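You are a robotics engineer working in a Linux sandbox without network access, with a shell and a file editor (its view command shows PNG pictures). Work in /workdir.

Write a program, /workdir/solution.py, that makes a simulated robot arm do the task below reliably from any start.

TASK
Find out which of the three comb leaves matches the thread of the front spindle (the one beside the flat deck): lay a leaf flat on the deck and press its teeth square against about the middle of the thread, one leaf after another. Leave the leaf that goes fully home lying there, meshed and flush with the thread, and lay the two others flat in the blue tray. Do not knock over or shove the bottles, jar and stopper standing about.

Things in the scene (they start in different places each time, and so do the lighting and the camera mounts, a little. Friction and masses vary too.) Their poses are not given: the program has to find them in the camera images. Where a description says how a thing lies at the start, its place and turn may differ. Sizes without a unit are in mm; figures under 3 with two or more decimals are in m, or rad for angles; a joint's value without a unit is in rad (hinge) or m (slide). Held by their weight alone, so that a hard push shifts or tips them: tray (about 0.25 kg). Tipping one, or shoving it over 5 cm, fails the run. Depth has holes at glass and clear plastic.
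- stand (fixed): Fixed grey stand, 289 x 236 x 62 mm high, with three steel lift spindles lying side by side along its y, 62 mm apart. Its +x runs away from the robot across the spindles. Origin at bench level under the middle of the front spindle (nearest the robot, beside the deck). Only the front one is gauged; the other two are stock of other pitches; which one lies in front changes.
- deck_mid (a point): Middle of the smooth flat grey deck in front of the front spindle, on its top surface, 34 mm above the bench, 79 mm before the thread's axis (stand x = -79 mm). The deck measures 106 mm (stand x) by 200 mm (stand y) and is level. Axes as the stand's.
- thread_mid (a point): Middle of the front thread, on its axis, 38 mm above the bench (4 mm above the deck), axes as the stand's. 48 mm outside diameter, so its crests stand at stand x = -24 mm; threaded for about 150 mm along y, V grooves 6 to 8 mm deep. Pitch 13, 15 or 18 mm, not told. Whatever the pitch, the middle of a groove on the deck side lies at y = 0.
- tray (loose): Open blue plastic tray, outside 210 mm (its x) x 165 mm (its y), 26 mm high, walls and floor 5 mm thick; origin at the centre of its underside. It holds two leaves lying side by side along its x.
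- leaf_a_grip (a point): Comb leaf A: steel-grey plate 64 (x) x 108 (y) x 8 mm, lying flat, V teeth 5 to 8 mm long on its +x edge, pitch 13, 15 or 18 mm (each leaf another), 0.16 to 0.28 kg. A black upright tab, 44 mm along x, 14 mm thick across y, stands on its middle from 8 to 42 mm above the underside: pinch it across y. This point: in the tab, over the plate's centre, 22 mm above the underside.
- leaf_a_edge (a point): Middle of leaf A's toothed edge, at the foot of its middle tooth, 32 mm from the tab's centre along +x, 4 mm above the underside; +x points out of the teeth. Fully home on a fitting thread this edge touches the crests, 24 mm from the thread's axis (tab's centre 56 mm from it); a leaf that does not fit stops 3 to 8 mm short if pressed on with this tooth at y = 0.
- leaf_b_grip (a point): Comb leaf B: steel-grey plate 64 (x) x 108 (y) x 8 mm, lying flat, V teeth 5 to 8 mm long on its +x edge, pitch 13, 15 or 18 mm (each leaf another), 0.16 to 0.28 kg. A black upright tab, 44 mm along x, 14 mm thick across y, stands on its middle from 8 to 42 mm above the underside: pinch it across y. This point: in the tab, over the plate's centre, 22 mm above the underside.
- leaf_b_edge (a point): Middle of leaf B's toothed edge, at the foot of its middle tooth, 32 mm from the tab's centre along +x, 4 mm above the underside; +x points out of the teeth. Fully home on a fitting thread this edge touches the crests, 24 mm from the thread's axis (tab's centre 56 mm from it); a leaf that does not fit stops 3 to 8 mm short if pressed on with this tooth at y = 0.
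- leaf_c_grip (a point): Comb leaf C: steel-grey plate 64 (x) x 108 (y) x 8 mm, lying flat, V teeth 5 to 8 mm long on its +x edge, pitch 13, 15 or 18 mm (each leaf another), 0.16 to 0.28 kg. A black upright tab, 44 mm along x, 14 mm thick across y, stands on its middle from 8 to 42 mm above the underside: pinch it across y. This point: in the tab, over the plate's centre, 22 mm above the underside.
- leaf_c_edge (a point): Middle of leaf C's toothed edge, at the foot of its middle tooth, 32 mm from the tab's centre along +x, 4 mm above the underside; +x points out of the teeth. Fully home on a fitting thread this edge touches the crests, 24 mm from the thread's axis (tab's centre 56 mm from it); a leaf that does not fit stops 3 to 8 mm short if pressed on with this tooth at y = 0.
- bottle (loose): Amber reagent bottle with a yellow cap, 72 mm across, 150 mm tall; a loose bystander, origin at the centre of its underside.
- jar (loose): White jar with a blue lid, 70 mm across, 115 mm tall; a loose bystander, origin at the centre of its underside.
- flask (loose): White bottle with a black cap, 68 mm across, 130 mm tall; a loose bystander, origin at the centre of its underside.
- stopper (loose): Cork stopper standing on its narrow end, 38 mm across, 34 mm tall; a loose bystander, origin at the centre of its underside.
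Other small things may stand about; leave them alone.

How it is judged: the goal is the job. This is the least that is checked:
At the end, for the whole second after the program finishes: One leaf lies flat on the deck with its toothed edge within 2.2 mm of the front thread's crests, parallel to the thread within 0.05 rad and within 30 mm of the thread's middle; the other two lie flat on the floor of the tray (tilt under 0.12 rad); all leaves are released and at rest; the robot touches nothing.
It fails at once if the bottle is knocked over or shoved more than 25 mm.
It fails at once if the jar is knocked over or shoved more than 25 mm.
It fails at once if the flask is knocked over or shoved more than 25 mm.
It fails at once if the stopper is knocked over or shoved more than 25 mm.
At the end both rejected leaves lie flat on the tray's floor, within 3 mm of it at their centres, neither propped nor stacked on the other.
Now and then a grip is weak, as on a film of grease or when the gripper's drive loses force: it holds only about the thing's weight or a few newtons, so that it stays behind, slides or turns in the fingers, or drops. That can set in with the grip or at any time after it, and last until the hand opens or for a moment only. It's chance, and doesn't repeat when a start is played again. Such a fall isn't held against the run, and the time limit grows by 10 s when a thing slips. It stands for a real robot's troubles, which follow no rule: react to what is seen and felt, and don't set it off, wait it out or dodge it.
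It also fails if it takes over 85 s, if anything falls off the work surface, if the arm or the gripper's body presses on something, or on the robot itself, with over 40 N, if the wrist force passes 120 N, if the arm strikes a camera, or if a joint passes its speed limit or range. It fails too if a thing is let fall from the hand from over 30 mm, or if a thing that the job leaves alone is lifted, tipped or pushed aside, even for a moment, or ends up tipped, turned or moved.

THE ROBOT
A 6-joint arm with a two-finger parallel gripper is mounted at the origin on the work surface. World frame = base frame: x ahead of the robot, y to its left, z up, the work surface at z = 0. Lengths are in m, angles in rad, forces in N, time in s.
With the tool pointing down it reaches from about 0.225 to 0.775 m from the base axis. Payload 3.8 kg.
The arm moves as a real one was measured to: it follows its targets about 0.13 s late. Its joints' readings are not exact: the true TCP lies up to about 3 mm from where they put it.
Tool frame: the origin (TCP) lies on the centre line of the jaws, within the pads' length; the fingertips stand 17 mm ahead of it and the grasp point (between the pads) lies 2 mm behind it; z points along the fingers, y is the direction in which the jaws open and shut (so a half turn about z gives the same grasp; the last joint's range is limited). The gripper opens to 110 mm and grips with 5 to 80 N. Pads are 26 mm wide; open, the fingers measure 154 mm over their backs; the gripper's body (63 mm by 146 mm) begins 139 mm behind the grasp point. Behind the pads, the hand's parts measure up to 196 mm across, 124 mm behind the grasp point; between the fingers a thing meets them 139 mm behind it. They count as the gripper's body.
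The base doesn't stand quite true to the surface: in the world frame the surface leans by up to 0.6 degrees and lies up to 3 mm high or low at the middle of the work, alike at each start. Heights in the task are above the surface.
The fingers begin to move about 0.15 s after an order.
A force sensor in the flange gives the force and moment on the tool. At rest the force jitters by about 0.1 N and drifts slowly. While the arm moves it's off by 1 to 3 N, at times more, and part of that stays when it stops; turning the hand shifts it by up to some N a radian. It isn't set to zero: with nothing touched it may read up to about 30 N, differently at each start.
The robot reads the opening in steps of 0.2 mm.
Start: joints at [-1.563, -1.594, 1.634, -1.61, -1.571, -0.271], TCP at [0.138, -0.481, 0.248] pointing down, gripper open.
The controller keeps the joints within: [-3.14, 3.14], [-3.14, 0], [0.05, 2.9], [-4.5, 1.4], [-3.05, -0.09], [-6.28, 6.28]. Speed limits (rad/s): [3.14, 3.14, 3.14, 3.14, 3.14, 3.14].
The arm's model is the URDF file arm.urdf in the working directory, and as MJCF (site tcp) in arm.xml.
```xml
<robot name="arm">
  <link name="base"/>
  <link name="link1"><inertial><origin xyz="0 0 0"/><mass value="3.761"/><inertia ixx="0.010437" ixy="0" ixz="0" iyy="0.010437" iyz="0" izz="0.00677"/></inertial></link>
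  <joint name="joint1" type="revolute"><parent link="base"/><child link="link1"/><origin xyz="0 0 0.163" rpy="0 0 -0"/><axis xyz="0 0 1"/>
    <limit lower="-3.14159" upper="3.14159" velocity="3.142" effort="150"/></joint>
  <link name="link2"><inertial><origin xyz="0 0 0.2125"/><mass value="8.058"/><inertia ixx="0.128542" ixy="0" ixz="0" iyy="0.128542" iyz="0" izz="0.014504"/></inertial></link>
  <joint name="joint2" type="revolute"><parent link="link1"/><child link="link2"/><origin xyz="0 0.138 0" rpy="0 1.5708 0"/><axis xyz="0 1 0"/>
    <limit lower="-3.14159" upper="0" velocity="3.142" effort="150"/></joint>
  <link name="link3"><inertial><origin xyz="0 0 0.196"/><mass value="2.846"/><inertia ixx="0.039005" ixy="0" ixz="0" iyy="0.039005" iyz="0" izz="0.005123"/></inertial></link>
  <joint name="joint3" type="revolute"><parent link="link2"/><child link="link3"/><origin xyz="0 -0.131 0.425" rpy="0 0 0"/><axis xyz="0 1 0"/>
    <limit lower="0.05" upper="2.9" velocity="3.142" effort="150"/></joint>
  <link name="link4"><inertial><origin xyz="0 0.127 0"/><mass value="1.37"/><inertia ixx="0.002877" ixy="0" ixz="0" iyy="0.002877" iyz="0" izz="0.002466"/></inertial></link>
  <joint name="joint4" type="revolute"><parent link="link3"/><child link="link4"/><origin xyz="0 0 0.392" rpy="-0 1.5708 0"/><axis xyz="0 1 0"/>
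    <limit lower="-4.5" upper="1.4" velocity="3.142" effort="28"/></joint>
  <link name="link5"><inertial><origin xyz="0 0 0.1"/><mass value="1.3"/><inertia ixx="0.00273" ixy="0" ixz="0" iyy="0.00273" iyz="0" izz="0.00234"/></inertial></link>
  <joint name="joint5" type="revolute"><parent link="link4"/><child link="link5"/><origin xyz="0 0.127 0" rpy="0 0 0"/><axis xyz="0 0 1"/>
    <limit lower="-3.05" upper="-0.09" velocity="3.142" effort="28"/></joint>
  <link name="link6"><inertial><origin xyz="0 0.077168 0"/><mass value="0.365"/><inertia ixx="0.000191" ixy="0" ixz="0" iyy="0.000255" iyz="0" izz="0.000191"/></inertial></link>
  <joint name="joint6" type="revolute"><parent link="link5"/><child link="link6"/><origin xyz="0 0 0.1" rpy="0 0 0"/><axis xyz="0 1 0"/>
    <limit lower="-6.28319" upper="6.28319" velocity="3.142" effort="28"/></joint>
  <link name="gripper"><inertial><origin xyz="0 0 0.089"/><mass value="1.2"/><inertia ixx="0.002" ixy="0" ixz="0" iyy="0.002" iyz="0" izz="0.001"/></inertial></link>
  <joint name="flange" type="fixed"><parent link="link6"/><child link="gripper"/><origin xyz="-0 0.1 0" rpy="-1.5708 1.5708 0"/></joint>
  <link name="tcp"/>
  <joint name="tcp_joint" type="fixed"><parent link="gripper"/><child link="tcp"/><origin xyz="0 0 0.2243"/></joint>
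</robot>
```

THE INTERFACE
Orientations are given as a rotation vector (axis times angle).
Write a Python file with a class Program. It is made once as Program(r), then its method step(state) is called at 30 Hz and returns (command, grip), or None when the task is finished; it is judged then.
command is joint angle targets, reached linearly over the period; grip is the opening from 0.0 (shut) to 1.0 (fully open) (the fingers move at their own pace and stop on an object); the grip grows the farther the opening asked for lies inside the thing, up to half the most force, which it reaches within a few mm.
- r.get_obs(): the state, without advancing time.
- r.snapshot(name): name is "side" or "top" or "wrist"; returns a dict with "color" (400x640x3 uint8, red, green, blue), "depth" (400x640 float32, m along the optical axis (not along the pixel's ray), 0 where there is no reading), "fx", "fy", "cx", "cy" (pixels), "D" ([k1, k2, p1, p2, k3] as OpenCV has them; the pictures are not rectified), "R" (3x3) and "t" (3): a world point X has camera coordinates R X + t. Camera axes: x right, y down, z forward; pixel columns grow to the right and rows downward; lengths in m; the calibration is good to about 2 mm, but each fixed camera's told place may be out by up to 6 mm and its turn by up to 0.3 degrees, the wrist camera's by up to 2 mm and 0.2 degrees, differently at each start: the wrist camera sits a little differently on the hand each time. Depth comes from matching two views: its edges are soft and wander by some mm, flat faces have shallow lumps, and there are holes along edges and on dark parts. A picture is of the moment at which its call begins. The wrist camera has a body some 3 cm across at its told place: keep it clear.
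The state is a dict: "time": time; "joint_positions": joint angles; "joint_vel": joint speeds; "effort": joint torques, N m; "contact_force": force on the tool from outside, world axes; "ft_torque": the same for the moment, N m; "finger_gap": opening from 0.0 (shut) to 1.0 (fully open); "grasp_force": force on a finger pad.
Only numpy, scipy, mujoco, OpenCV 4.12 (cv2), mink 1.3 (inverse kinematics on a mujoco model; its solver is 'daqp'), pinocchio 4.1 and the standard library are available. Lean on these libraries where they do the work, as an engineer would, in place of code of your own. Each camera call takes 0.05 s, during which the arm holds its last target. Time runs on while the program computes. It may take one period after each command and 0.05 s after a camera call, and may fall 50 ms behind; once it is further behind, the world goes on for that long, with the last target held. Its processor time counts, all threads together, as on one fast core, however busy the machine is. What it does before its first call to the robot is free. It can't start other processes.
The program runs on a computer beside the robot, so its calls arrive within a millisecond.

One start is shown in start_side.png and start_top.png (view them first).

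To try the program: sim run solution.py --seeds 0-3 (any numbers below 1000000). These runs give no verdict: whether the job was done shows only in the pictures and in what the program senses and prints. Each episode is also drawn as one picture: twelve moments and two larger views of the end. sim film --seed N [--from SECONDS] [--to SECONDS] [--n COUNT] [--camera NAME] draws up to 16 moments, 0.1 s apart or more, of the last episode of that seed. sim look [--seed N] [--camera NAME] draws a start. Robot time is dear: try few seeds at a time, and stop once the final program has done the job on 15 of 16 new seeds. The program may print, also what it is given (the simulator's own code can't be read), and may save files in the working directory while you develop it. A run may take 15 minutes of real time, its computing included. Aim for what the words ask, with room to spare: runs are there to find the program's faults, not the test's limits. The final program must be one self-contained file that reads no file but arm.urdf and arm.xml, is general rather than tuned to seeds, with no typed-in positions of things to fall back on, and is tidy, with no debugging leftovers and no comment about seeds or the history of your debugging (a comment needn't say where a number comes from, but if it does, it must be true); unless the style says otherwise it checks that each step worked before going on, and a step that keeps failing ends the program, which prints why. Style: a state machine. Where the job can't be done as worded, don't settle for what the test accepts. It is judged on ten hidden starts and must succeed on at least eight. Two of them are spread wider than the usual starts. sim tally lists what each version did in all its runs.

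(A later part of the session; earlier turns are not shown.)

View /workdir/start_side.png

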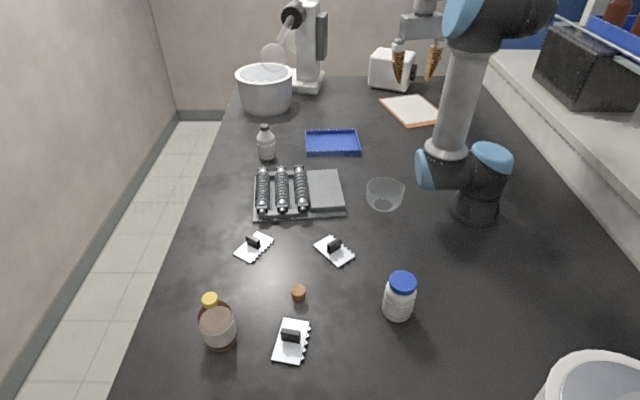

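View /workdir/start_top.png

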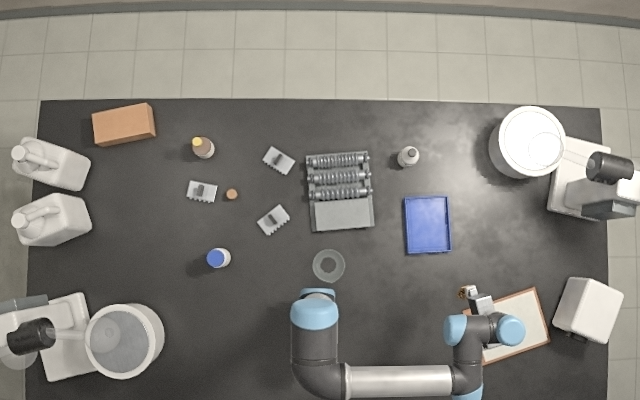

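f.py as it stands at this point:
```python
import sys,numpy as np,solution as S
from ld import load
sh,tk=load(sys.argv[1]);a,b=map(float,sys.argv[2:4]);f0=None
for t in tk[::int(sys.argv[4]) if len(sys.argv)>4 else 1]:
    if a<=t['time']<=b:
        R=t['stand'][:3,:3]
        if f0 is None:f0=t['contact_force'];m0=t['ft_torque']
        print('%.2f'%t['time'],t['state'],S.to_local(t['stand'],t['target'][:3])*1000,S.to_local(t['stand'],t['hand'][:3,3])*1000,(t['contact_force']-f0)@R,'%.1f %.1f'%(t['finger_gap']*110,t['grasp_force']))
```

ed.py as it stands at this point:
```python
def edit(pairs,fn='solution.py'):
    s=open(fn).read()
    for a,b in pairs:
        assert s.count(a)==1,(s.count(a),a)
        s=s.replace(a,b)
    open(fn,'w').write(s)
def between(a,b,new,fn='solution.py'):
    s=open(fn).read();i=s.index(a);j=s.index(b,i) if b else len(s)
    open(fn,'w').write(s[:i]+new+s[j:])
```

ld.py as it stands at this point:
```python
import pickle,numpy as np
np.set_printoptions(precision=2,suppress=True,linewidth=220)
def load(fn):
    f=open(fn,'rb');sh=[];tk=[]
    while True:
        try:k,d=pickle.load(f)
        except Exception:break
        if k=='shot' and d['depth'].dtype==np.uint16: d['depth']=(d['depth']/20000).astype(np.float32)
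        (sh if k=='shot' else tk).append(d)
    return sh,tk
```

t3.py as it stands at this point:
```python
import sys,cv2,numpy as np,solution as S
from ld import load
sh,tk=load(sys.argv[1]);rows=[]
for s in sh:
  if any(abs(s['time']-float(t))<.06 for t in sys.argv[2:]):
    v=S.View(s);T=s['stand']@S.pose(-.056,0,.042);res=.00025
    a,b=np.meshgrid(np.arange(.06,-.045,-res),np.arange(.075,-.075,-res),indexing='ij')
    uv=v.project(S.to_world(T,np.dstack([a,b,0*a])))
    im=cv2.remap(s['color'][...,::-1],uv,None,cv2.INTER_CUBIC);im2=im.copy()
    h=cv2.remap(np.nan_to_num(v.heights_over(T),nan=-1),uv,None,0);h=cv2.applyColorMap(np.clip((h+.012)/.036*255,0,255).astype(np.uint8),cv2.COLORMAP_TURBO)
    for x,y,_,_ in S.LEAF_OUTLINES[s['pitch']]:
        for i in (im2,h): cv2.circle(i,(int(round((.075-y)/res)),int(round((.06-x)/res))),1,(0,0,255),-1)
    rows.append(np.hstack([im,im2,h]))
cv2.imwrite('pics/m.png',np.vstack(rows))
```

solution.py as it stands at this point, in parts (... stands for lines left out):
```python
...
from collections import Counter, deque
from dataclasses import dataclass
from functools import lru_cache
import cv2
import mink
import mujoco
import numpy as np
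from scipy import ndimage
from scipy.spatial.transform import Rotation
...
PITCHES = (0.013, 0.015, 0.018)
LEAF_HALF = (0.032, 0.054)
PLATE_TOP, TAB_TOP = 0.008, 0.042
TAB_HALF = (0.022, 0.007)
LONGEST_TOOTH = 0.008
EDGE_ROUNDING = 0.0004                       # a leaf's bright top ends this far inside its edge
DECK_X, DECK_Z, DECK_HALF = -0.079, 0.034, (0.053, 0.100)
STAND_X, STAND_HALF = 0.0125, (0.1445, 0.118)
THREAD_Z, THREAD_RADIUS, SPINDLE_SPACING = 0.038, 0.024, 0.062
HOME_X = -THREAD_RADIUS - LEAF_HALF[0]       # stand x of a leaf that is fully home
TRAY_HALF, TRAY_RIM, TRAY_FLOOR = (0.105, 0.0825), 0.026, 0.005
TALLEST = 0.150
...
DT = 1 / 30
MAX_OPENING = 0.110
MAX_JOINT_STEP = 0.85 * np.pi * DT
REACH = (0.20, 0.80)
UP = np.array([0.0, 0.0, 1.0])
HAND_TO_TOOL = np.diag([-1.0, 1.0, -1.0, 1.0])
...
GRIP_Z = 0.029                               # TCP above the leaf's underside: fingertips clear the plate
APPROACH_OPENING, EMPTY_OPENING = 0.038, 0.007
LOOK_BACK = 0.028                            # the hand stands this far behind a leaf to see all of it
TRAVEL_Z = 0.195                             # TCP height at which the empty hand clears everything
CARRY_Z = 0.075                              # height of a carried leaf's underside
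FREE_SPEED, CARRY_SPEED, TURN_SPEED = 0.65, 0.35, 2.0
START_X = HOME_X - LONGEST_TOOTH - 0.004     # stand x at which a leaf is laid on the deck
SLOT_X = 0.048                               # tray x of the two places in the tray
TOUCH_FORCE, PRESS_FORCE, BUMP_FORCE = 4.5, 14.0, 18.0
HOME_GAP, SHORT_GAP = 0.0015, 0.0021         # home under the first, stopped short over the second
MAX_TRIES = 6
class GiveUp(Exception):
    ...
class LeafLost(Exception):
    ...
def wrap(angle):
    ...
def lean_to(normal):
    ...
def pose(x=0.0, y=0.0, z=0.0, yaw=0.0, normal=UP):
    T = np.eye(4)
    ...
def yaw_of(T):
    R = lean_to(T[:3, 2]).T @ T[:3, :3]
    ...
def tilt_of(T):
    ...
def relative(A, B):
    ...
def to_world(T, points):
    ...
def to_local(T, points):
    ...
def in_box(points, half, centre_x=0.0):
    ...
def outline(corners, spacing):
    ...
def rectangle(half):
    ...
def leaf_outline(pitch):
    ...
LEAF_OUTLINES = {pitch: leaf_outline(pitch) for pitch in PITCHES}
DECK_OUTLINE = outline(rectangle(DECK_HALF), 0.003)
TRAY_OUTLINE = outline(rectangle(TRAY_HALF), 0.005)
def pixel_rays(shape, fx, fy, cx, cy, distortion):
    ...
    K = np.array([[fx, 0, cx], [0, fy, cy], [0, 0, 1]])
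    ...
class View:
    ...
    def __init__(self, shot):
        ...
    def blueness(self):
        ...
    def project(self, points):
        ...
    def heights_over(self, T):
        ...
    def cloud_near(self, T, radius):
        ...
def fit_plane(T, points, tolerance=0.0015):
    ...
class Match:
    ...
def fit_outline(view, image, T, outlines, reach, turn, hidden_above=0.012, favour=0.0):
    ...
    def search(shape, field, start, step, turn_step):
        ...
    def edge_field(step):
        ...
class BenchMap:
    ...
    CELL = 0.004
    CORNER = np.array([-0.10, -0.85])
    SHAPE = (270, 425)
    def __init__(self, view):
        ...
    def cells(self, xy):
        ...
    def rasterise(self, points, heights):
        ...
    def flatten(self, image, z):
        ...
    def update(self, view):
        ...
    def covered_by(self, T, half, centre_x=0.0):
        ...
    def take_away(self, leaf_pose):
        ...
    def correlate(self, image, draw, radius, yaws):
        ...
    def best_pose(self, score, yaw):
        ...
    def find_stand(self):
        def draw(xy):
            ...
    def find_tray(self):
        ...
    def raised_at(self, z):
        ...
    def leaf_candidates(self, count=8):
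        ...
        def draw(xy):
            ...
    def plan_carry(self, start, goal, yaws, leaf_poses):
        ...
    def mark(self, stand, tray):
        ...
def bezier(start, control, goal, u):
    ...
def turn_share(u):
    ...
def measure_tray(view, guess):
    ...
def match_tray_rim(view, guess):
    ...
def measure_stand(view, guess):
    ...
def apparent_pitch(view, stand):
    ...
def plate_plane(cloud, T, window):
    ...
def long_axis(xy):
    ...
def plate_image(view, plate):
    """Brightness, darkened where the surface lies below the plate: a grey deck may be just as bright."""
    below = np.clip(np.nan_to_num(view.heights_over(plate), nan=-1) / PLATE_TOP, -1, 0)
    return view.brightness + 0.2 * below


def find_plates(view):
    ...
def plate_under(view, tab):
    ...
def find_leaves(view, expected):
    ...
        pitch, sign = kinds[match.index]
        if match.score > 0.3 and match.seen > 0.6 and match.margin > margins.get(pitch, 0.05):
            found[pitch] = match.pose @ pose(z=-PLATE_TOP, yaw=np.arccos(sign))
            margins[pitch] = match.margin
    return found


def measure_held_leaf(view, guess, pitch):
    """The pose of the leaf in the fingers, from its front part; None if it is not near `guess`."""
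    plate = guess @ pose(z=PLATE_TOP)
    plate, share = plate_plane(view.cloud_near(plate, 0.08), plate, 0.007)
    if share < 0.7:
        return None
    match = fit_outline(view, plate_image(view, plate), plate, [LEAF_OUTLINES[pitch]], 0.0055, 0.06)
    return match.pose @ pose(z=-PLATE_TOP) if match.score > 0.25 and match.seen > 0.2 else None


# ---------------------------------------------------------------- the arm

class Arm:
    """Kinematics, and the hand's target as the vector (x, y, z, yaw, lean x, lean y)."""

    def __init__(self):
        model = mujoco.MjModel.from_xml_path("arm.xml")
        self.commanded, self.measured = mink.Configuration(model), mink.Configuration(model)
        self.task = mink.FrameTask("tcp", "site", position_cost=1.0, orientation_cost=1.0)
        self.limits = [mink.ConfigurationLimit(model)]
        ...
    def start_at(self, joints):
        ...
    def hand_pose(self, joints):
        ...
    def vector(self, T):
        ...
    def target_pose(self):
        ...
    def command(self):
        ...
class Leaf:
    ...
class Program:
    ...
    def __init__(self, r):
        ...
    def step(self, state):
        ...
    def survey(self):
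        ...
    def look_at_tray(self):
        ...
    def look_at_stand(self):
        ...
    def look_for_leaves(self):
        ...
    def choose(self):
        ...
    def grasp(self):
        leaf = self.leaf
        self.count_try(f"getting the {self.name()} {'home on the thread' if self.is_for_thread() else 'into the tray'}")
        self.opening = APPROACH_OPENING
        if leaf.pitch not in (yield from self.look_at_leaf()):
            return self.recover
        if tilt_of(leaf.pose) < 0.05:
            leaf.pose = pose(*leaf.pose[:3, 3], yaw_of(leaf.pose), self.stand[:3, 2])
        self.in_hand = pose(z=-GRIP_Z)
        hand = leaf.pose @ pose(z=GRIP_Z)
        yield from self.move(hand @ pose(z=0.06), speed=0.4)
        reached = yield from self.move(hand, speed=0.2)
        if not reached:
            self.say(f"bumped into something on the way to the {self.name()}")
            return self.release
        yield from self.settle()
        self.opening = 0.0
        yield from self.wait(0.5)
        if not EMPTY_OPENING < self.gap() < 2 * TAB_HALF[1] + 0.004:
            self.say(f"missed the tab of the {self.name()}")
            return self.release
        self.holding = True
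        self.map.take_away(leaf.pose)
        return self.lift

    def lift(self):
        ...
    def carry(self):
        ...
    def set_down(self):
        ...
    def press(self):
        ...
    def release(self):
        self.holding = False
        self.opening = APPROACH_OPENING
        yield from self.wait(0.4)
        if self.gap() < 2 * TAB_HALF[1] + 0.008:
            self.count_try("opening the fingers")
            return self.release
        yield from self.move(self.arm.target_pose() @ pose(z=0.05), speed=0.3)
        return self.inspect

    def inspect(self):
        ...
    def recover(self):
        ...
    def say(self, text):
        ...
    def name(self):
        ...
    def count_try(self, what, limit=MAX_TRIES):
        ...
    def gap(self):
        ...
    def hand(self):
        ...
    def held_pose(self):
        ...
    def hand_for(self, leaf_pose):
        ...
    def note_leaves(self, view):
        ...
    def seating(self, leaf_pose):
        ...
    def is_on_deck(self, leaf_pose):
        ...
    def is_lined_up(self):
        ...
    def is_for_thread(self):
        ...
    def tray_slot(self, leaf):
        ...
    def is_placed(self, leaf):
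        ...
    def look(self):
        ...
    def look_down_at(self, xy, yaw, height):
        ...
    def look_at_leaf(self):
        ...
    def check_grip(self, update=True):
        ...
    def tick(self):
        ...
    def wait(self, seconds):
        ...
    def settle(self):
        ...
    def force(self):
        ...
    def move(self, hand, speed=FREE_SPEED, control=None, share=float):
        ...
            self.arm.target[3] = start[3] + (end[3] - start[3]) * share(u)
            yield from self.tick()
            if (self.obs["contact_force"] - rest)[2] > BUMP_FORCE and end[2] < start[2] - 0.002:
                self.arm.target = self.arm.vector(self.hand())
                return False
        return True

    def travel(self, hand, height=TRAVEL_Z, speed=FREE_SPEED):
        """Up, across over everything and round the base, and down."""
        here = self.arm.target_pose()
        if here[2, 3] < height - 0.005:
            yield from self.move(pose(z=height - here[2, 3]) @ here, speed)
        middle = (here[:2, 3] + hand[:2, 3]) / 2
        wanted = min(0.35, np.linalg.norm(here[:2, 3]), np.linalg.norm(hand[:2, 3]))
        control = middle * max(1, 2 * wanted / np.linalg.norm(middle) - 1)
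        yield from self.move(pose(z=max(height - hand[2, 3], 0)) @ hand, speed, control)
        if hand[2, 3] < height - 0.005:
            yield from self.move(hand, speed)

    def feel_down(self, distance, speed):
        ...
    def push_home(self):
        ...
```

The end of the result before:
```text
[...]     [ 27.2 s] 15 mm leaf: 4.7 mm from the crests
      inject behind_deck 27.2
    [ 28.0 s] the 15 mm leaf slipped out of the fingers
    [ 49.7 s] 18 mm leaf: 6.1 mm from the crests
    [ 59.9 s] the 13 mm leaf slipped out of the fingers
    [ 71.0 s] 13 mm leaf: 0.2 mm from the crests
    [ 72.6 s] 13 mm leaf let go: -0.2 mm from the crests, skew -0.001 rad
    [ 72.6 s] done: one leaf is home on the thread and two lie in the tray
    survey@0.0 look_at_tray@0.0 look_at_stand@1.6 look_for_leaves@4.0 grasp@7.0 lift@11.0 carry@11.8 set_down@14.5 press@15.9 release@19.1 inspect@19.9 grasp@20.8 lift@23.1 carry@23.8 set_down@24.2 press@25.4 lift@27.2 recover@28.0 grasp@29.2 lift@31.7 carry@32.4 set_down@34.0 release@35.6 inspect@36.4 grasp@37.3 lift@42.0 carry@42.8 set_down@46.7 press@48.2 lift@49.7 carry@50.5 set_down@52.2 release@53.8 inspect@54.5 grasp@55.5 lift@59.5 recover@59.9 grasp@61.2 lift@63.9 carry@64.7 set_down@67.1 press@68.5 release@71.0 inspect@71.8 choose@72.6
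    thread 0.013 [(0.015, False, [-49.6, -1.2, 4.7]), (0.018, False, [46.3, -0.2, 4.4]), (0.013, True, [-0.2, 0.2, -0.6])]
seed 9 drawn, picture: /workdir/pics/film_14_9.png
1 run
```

```bash
cd /workdir; python3 v.py data/r_1906759634.pkl recover,grasp,press,lift,carry 10 39 | tail -n +2; python3 f.py data/r_1906759634.pkl 19.5 24 4; python3 f.py data/r_1906725963.pkl 28.2 29.2 2; python3 v.py data/r_1906759634.pkl recover,grasp,press 10 39 >/dev/null; sim film --seed 8 --from 11.5 --to 31 --n 16 --camera wrist
```

View /workdir/pics/m.png

```text
13.5 recover 0.013 stand [-190.4    33.07    0.19  -37.37   -0.41    0.27]
14.8 grasp 0.013 stand [-190.59   35.76   -0.08  -38.1    -0.17    2.33]
17.6 lift hand [  0.19   0.83 -29.3   -0.75   1.86  -0.42] stand [-190.66   36.64   75.3   -38.82    2.28   -0.57]
18.6 carry hand [ -0.39   1.24 -29.28  -2.25   6.21  -0.58] stand [-68.95   0.48  75.88  -1.51   6.88  -0.71]
23.7 press hand [ -8.12   1.26 -26.46 -30.75  90.13  -0.94] stand [-59.52  -0.25  36.41 -29.31  91.86  -0.64]
25.8 grasp 0.013 stand [-61.08  -0.33  34.12   2.92  -3.99   1.41]
28.3 lift hand [ -0.38   0.76 -29.17  -0.     5.07  -0.54] stand [-68.53   0.46  46.17   4.37   5.46  -0.6 ]
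28.7 carry hand [ -0.24   0.76 -29.22  -0.     4.42  -0.75] stand [-68.18   0.06  46.14  -1.25   4.99  -0.86]
31.7 press hand [ -0.22   0.7  -29.06   2.25   1.7   -1.02] stand [-60.19  -0.68  33.98   2.12   4.44  -0.44]
32.6 lift hand [ -0.45   0.69 -29.19   0.     4.8   -0.87] stand [-67.25  -0.41  76.02  -0.01   5.29  -0.98]
35.5 recover 0.013 stand [-298.57 -200.53   15.5   192.07   44.75 -186.58]
36.3 grasp 0.013 stand [-298.08 -200.69   15.59  192.41   36.4  -189.23]
38.9 lift hand [  0.04   1.19 -29.18  -2.25   3.13  -2.76] stand [-298.47 -199.43   75.5   191.17   40.3  -191.46]
19.52 set_down [-67.73  -1.24  65.38] [-67.89  -1.19  66.3 ] [0. 0. 0.] 11.6 40.0
19.66 set_down [-67.72  -1.24  64.32] [-67.88  -1.2   65.26] [-0.13 -0.14  0.4 ] 11.6 40.0
19.79 set_down [-67.72  -1.24  63.25] [-67.89  -1.19  64.2 ] [ 0.02 -0.15  0.53] 11.6 40.0
19.93 set_down [-67.72  -1.24  62.18] [-67.9   -1.21  63.13] [-0.99  0.39  3.94] 11.6 40.0
20.06 set_down [-67.72  -1.24  63.03] [-67.6   -1.23  63.04] [-0.28  0.23  4.97] 11.6 40.0
20.19 press [-66.74  -1.24  63.03] [-67.56  -1.22  63.1 ] [-0.62  0.41  4.1 ] 11.6 40.0
20.32 press [-65.8   -1.24  63.03] [-66.83  -1.21  63.07] [-0.61  0.08  3.74] 11.6 40.0
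20.46 press [-64.86  -1.24  63.03] [-65.91  -1.23  63.1 ] [-0.82  0.01  3.75] 11.6 40.0
20.59 press [-63.94  -1.24  63.03] [-64.96  -1.25  63.1 ] [-0.75  0.04  3.72] 11.6 40.0
20.73 press [-63.01  -1.24  63.03] [-64.05  -1.24  63.1 ] [-0.85  0.1   3.99] 11.6 40.0
20.86 press [-62.06  -1.24  63.03] [-63.12  -1.24  63.1 ] [-0.43  0.26  4.2 ] 11.6 40.0
20.99 press [-61.14  -1.24  63.03] [-62.17  -1.26  63.1 ] [-0.67  0.03  3.9 ] 11.6 40.0
21.12 press [-60.22  -1.24  63.03] [-61.24  -1.26  63.11] [-0.98 -0.09  4.02] 11.6 40.0
21.26 press [-59.49  -1.27  63.03] [-60.61  -1.33  63.08] [-5.7  -0.83  7.18] 11.6 40.0
21.39 press [-58.96  -1.27  63.03] [-60.12  -1.35  62.99] [-6.77 -0.62  6.25] 11.6 40.0
21.52 press [-58.44  -1.31  63.03] [-59.65  -1.37  62.89] [-6.85 -0.78  6.03] 11.6 40.0
21.66 press [-57.93  -1.31  63.03] [-59.14  -1.38  62.86] [-6.81  0.05  5.59] 11.6 40.0
21.79 press [-57.41  -1.33  63.03] [-58.65  -1.37  62.85] [-6.77 -0.54  5.53] 11.8 40.0
21.93 press [-56.88  -1.33  63.03] [-58.12  -1.4   62.85] [-6.66 -0.35  5.39] 11.8 40.0
22.06 press [-56.36  -1.33  63.03] [-57.62  -1.38  62.82] [-6.66 -0.45  5.39] 11.8 40.0
22.19 press [-55.84  -1.33  63.03] [-57.1   -1.38  62.83] [-6.89 -0.23  5.37] 11.8 40.0
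22.32 press [-55.32  -1.36  63.03] [-56.59  -1.38  62.82] [-6.94 -0.73  5.29] 11.8 40.0
22.46 press [-54.79  -1.39  63.03] [-56.05  -1.41  62.81] [-6.9  -0.82  5.4 ] 11.8 40.0
22.59 press [-54.27  -1.39  63.03] [-55.53  -1.41  62.82] [-6.82 -0.22  5.42] 11.8 40.0
22.73 press [-53.74  -1.39  63.03] [-55.01  -1.41  62.83] [-6.68 -0.23  5.47] 11.8 40.0
22.86 press [-53.21  -1.39  63.03] [-54.46  -1.45  62.83] [-6.75 -0.04  5.36] 11.8 40.0
22.99 press [-52.68  -1.39  63.03] [-53.95  -1.47  62.83] [-6.82 -0.45  5.56] 11.8 40.0
23.12 press [-52.17  -1.39  63.03] [-53.41  -1.44  62.86] [-7.01 -0.41  5.65] 11.8 40.0
23.26 press [-51.65  -1.39  63.03] [-52.9   -1.43  62.85] [-6.76 -0.56  5.53] 11.8 40.0
23.39 press [-51.13  -1.41  63.03] [-52.37  -1.45  62.84] [-7.11 -0.56  5.32] 11.8 40.0
23.52 press [-50.63  -1.41  63.03] [-51.86  -1.45  62.85] [-6.99 -0.32  4.79] 11.8 40.0
23.66 press [-50.63  -1.41  63.03] [-51.39  -1.49  62.86] [-6.99 -0.53  5.19] 11.8 40.0
23.84 release [-50.63  -1.41  63.03] [-51.3   -1.46  62.84] [-6.89 -0.51  5.04] 11.8 40.0
23.98 release [-50.63  -1.41  63.03] [-50.68  -1.44  63.03] [-0.09  0.1   2.36] 29.4 0.0
28.20 grasp [-139.81  424.     30.1 ] [-139.81  423.99   30.12] [0. 0. 0.] 37.9 0.0
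28.27 grasp [-139.81  424.     30.1 ] [-139.82  424.     30.11] [0.18 0.16 0.05] 37.9 0.0
28.33 grasp [-139.81  424.     30.1 ] [-139.82  424.     30.1 ] [ 0.03  0.42 -0.13] 29.0 0.0
28.40 grasp [-139.81  424.     30.1 ] [-139.81  424.     30.1 ] [0.06 0.23 0.02] 11.8 40.0
28.47 grasp [-139.81  424.     30.1 ] [-139.8   424.     30.11] [0.07 0.04 0.14] 11.8 40.0
28.53 grasp [-139.81  424.     30.1 ] [-139.81  424.02   30.1 ] [-0.03  0.1   0.12] 11.8 40.0
28.60 grasp [-139.81  424.     30.1 ] [-139.83  424.02   30.1 ] [-0.   -0.04  0.27] 12.0 27.5
28.67 lift [-139.81  424.     33.36] [-139.81  424.01   30.11] [ 0.33  0.33 -0.07] 12.7 19.9
28.73 lift [-139.8   423.99   42.56] [-140.    423.94   30.61] [-0.   -0.07 -2.96] 12.7 19.5
28.80 lift [-139.79  423.97   56.13] [-140.25  423.85   34.04] [-0.38 -0.49 -3.2 ] 12.5 19.4
28.87 lift [-139.78  423.95   71.7 ] [-140.26  423.83   42.04] [ 1.15  0.69 -4.18] 12.0 19.4
28.93 lift [-139.77  423.94   86.6 ] [-140.07  423.87   54.07] [ 1.77 -0.33 -2.1 ] 10.3 19.3
29.00 recover [-139.77  423.93   90.78] [-139.7   423.98   68.41] [1.08 0.32 0.6 ] 2.9 0.0
29.07 recover [-139.76  423.92  102.68] [-139.24  424.12   80.54] [ 0.45 -0.36  0.54] 0.7 0.0
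29.13 recover [-139.75  423.9   120.5 ] [-139.56  424.     89.74] [-0.48  0.8  -1.11] 2.0 0.0
29.20 recover [-139.74  423.88  141.51] [-139.83  423.89  101.6 ] [-0.92  2.34 -2.21] 20.3 0.0
picture: /workdir/pics/part_0_8.png
```

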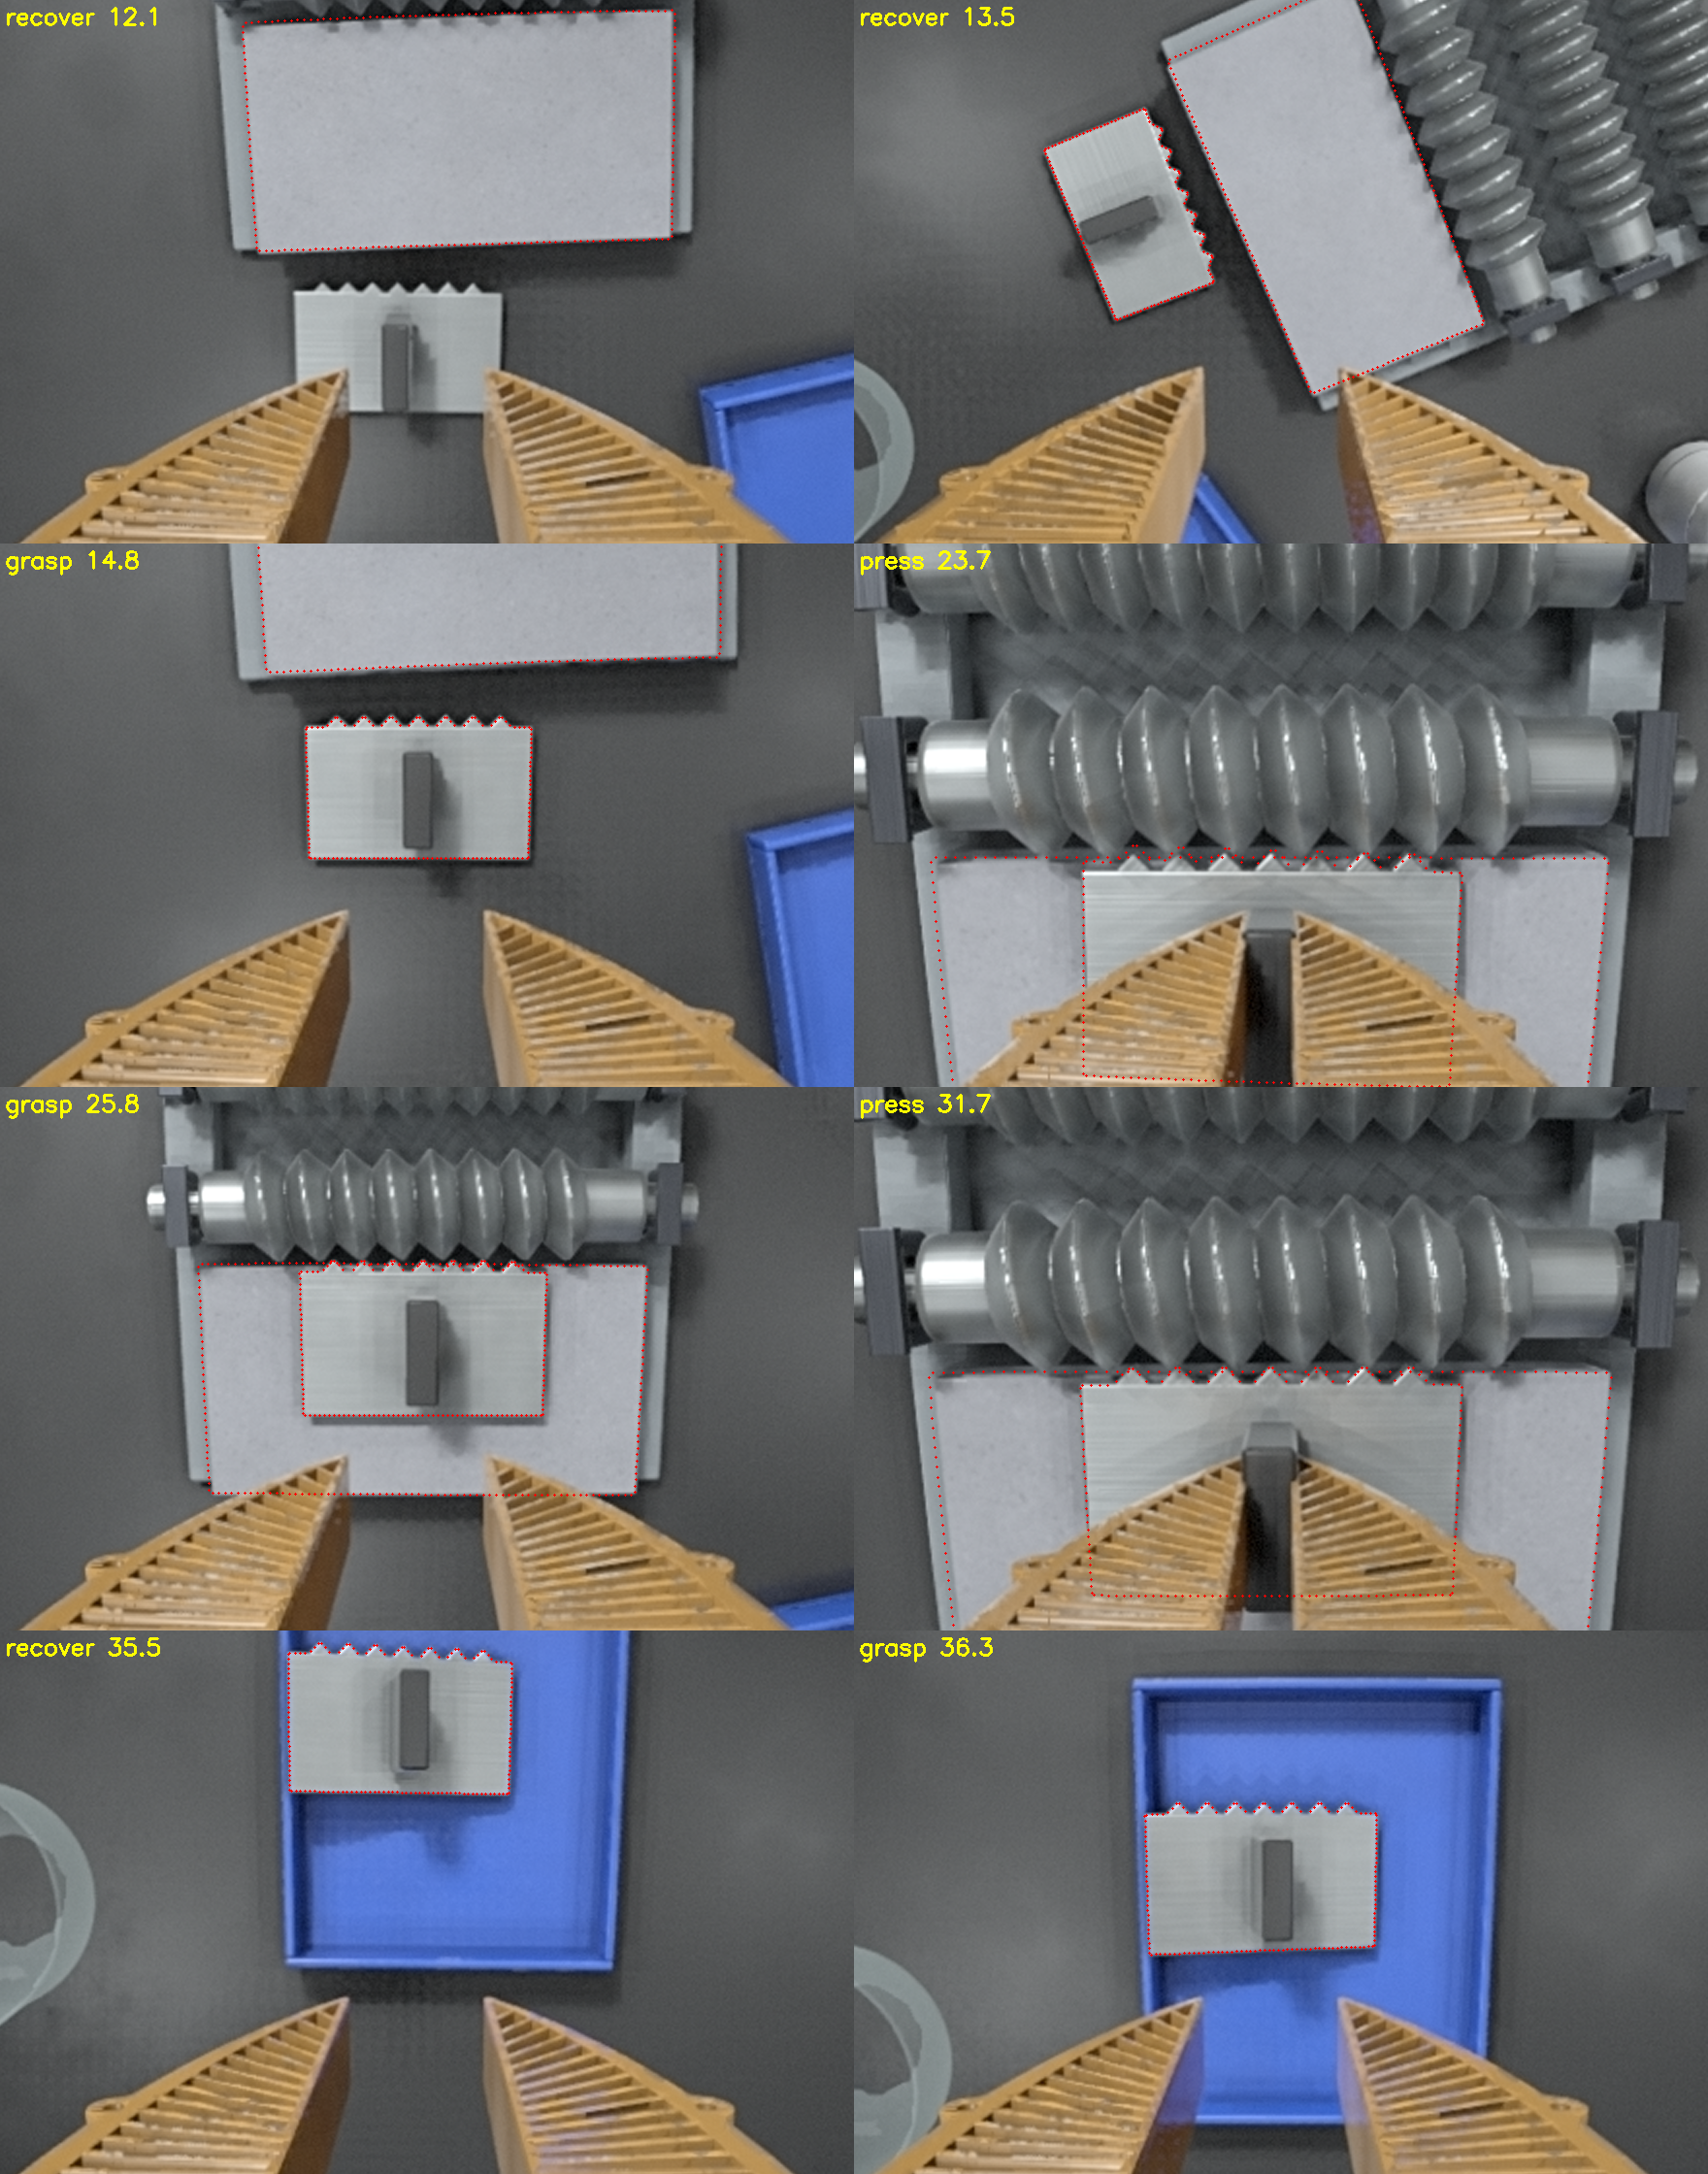

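```bash
cd /workdir; cat > e4.py <<'E'
from ed import *
edit([
("[LEAF_OUTLINES[pitch]], 0.0055, 0.06)","[LEAF_OUTLINES[pitch]], 0.011, 0.06)"),
("match.score > 0.25 and match.seen > 0.2","match.score > 0.4 and match.seen > 0.3"),
("""        self.opening = APPROACH_OPENING
        for turn, height in ((0.0, 0.22), (1.2, 0.28), (1.2, 0.22)):
""","""        self.opening = APPROACH_OPENING
        yield from self.rise_to(TRAVEL_Z)
        self.opening = MAX_OPENING
        for turn, height in ((0.0, 0.25), (1.2, 0.28), (1.2, 0.22)):
"""),
("""        here = self.arm.target_pose()
        if here[2, 3] < height - 0.005:
            yield from self.move(pose(z=height - here[2, 3]) @ here, speed)
""","""        yield from self.rise_to(height, speed)
        here = self.arm.target_pose()
"""),
("    def travel(self,","""    def rise_to(self, height, speed=FREE_SPEED):
        if self.arm.target[2] < height - 0.005:
            yield from self.move(pose(z=height - self.arm.target[2]) @ self.arm.target_pose(), speed)

    def travel(self,"""),
])
E
python3 e4.py; cat > t4.py <<'E'
import sys,glob,cv2,numpy as np,solution as S
from ld import load
orig=S.fit_outline;last=[None]
def spy(*a,**k): last[0]=orig(*a,**k);return last[0]
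S.fit_outline=spy
for fn in sys.argv[1:]:
  sh,tk=load(fn);sc=[]
  for s in sh:
    if s['holding']:
        last[0]=None;T=S.measure_held_leaf(S.View(s),s['hand']@s['in_hand'],s['pitch']);m=last[0]
        if s['state']=='press' or T is None:
            print(fn[-8:-4],s['state'],'%.1f'%s['time'],m and '%.2f %.2f'%(m.score,m.seen),end=' ')
            if T is not None:
                h=S.relative(s['hand'],T);r=S.relative(s['stand'],T);print(np.r_[h[:3,3],S.yaw_of(h),h[:2,2]]*1000,np.r_[r[:3,3],S.yaw_of(r)]*1000,end='')
            print()
        else: sc.append(m.score)
  print('  min other',min(sc))
E
python3 t4.py data/r_*.pkl; python3 t3.py data/r_1906759634.pkl 70.7 72.3
```

View /workdir/pics/m.png

```text
5875 press 19.2 0.75 0.58 [  0.91   0.14 -28.83  -3.75   5.97   0.1 ] [-61.01   0.05  34.24  -0.81]
5875 press 37.5 0.74 0.55 [ -0.85   0.2  -28.84  -4.5    2.13  -0.12] [-59.54   0.15  34.08  -3.  ]
5875 press 58.1 0.58 0.56 [  0.61   0.19 -28.78  -3.     0.94   0.94] [-55.98   0.72  34.09  -1.16]
  min other 0.66101176
2429 press 16.8 0.73 0.54 [  0.59  -0.06 -29.34  -2.25   3.88  -0.12] [-60.08  -0.16  33.89  -0.89]
2429 press 32.5 0.74 0.55 [ -0.67  -0.07 -29.34  -3.75   6.67   0.12] [-62.63  -0.01  33.93  -3.83]
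2429 press 48.7 0.64 0.54 [ -1.44   0.06 -29.33  -3.75   8.18   0.91] [-57.11   0.19  34.09  -2.36]
  min other 0.6332463
0252 press 18.7 0.67 0.55 [  0.84  -0.14 -27.65  -0.     5.96   0.76] [-59.31   0.06  34.62   3.17]
0252 press 36.5 0.68 0.58 [  0.52  -0.21 -27.68   0.75   3.15  -0.04] [-60.89   0.04  34.71  -1.45]
0252 press 54.9 0.55 0.57 [ -0.01  -0.28 -27.7    0.75   0.37   0.91] [-56.19   0.61  34.57   0.99]
  min other 0.6116276
5103 press 16.9 0.64 0.57 [  0.9    0.14 -28.61   6.     7.78  -0.94] [-62.39  -0.51  34.21   3.65]
5103 press 34.6 0.65 0.56 [ -0.11   0.28 -28.75   6.     5.38  -0.68] [-60.98   0.42  34.33   6.98]
5103 press 53.6 0.54 0.55 [  0.45   0.21 -28.58   4.5    3.3   -0.85] [-56.5   -0.05  34.15   3.04]
  min other 0.5612219
5963 press 20.8 0.73 0.55 [ -0.18   0.89 -29.14  -1.5    5.49   0.29] [-59.85   0.05  33.95   1.22]
5963 press 39.5 0.73 0.58 [  0.25   0.83 -29.18   3.     3.59  -0.5 ] [-61.26  -0.02  34.05  -0.29]
5963 press 57.5 0.61 0.57 [ -0.38   0.81 -29.17   1.5    4.46   1.6 ] [-56.22   0.7   33.92   3.  ]
  min other 0.61326647
9634 carry 18.6 0.39 0.63 
9634 press 23.7 0.70 0.50 [ -9.49   0.71 -26.33   3.75  90.13  -0.94] [-60.89  -0.8   36.54   5.19]
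9634 press 31.7 0.69 0.55 [ -0.22   0.76 -29.06  -0.     1.7   -1.02] [-60.19  -0.61  33.98  -0.13]
9634 lift 32.6 0.37 0.61 
9634 press 54.2 0.71 0.57 [  1.62   0.77 -29.05  15.75   3.24  -0.69] [-61.     0.84  34.07  10.05]
9634 press 70.7 0.55 0.56 [ -0.45   1.03 -29.16  -2.25   4.    -0.66] [-56.97   0.43  34.    -5.1 ]
  min other 0.5395297
4511 press 19.1 0.67 0.51 [ -9.86  -0.29 -25.47  -9.75  95.1   -0.55] [-61.36  -0.73  37.17 -12.28]
4511 press 27.2 0.68 0.56 [ -1.01  -0.4  -28.48  -7.5    5.79  -1.07] [-60.64  -0.67  34.53  -9.78]
4511 press 49.7 0.69 0.57 [  0.42  -0.34 -28.18  -3.     7.16  -0.66] [-62.15   0.23  34.4   -1.06]
4511 press 71.0 0.63 0.52 [  0.3   -0.28 -28.24  -4.5    5.78   0.16] [-56.21   0.23  34.41  -3.38]
  min other 0.62078565
```

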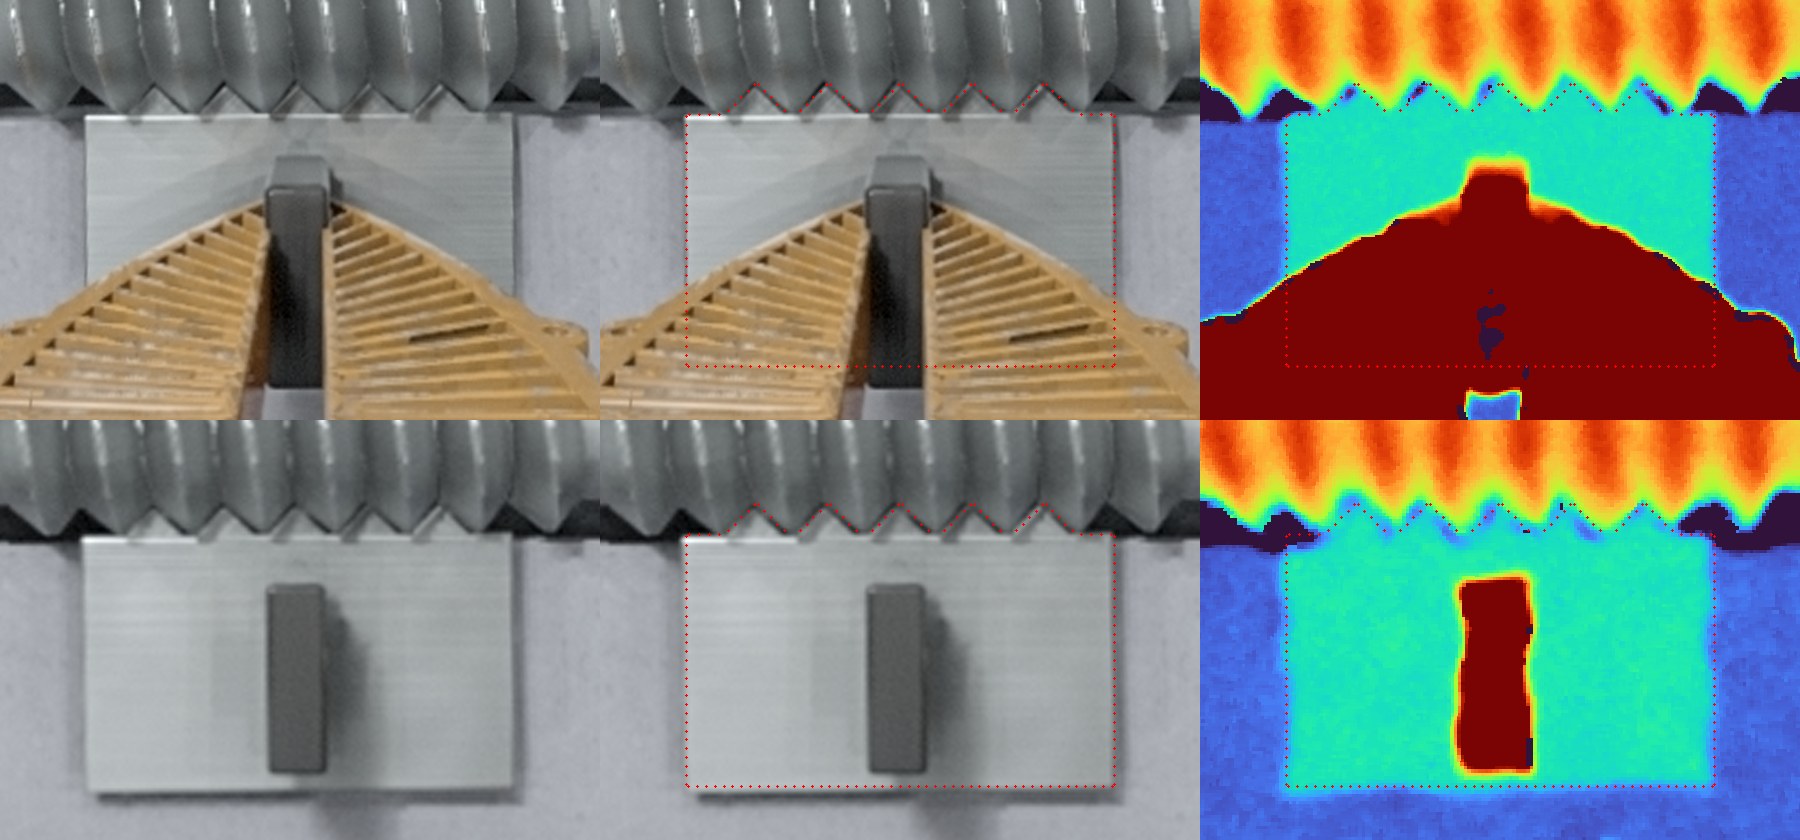

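```bash
cd /workdir; cat > e5.py <<'E'
from ed import *
between("def measure_held_leaf(","# ---------------------------------------------------------------- the arm",'''def measure_held_leaf(view, guess, pitch):
    """The pose of the leaf in the fingers, from its front part; None if it is not near `guess`."""
    plate = guess @ pose(z=PLATE_TOP)
    cloud = view.cloud_near(plate, 0.08)
    plate, share = plate_plane(cloud, plate, 0.007)
    x, y, z = to_local(plate, cloud).T
    tab = x[(abs(z - TAB_TOP + PLATE_TOP) < 0.004) & (abs(y) < 0.004) & (abs(x) < 0.045)]
    if share < 0.7 or len(tab) < 60:
        return None
    plate = plate @ pose(x=np.percentile(tab, 98) - TAB_HALF[0])
    match = fit_outline(view, plate_image(view, plate), plate, [LEAF_OUTLINES[pitch]], 0.004, 0.05)
    return match.pose @ pose(z=-PLATE_TOP) if match.score > 0.35 and match.seen > 0.3 else None


''')
edit([("0.2 * below","0.3 * below")])
E
python3 e5.py; sed -i 's/def spy(\*a,\*\*k): last\[0\]=orig(\*a,\*\*k);return last\[0\]/def spy(*a,**k): last[0]=orig(*a,**k);offs.append(S.relative(a[2],last[0].pose)[:2,3]*1000);return last[0]\noffs=[]/' t4.py; echo "o=np.array(offs);print(o.mean(0),o.min(0),o.max(0))" >> t4.py; python3 t4.py data/r_*.pkl
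```

```text
5875 press 19.2 0.76 0.58 [  1.1    0.14 -28.83  -3.     5.97   0.1 ] [-60.82   0.05  34.24  -0.06]
5875 press 37.5 0.76 0.55 [ -0.92   0.2  -28.84  -4.     2.13  -0.12] [-59.61   0.15  34.08  -2.5 ]
5875 press 58.1 0.59 0.56 [  0.47   0.26 -28.78  -1.5    0.94   0.94] [-56.11   0.78  34.09   0.34]
  min other 0.68562603
2429 press 16.8 0.75 0.54 [  0.64  -0.06 -29.34  -4.     3.88  -0.12] [-60.03  -0.16  33.89  -2.64]
2429 press 32.5 0.76 0.55 [ -0.64  -0.07 -29.34  -2.5    6.67   0.12] [-62.6   -0.01  33.93  -2.58]
2429 press 48.7 0.66 0.54 [ -1.37  -0.07 -29.33  -1.5    8.18   0.91] [-57.04   0.05  34.09  -0.11]
  min other 0.66253424
0252 press 18.7 0.69 0.56 [  0.93  -0.01 -27.65  -3.     5.96   0.76] [-59.23   0.2   34.62   0.17]
0252 press 36.5 0.69 0.58 [  0.66  -0.21 -27.68   2.25   3.15  -0.04] [-60.76   0.04  34.71   0.05]
0252 press 54.9 0.57 0.57 [ -0.04  -0.34 -27.7    2.5    0.37   0.91] [-56.22   0.55  34.57   2.74]
  min other 0.6464613
5103 press 16.9 0.67 0.57 [  0.87   0.28 -28.61   4.75   7.78  -0.94] [-62.42  -0.38  34.21   2.4 ]
5103 press 34.6 0.68 0.56 [ -0.13   0.28 -28.75   4.25   5.38  -0.68] [-60.99   0.42  34.33   5.23]
5103 press 53.6 0.56 0.55 [  0.5    0.21 -28.58   4.     3.3   -0.85] [-56.45  -0.05  34.15   2.54]
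  min other 0.5973492
5963 press 20.8 0.74 0.55 [ -0.12   1.03 -29.14  -3.     5.49   0.29] [-59.78   0.19  33.95  -0.28]
5963 press 39.5 0.74 0.58 [  0.24   0.89 -29.18   3.     3.59  -0.5 ] [-61.26   0.04  34.05  -0.29]
5963 press 57.5 0.63 0.57 [ -0.45   0.81 -29.17  -1.5    4.46   1.6 ] [-56.3    0.7   33.92   0.  ]
  min other 0.6382136
9634 press 23.7 0.72 0.50 [ -9.57   0.86 -26.33  -1.5   90.13  -0.94] [-60.98  -0.65  36.55  -0.06]
9634 press 31.7 0.72 0.54 [ -0.23   0.76 -29.06  -0.     1.7   -1.02] [-60.21  -0.61  33.98  -0.13]
9634 press 54.2 0.73 0.58 [  1.51   0.77 -29.05  13.5    3.24  -0.69] [-61.1    0.84  34.07   7.8 ]
9634 press 70.7 0.61 0.56 [ -0.15   0.96 -29.16  10.5    4.    -0.66] [-56.67   0.36  34.     7.65]
  min other 0.5562863
4511 press 19.1 0.69 0.51 [ -9.82  -0.23 -25.47 -12.75  95.1   -0.55] [-61.32  -0.67  37.17 -15.28]
4511 press 27.2 0.70 0.56 [ -1.05  -0.4  -28.48  -6.     5.79  -1.07] [-60.68  -0.67  34.53  -8.28]
4511 press 49.7 0.71 0.57 [  0.6   -0.4  -28.18  -2.25   7.16  -0.66] [-61.97   0.17  34.4   -0.31]
4511 press 71.0 0.64 0.52 [  0.19  -0.28 -28.24  -4.     5.78   0.16] [-56.31   0.23  34.41  -2.88]
  min other 0.64587516
[0.38 0.1 ] [-0.6 -0.6] [1.4 1.2]
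```

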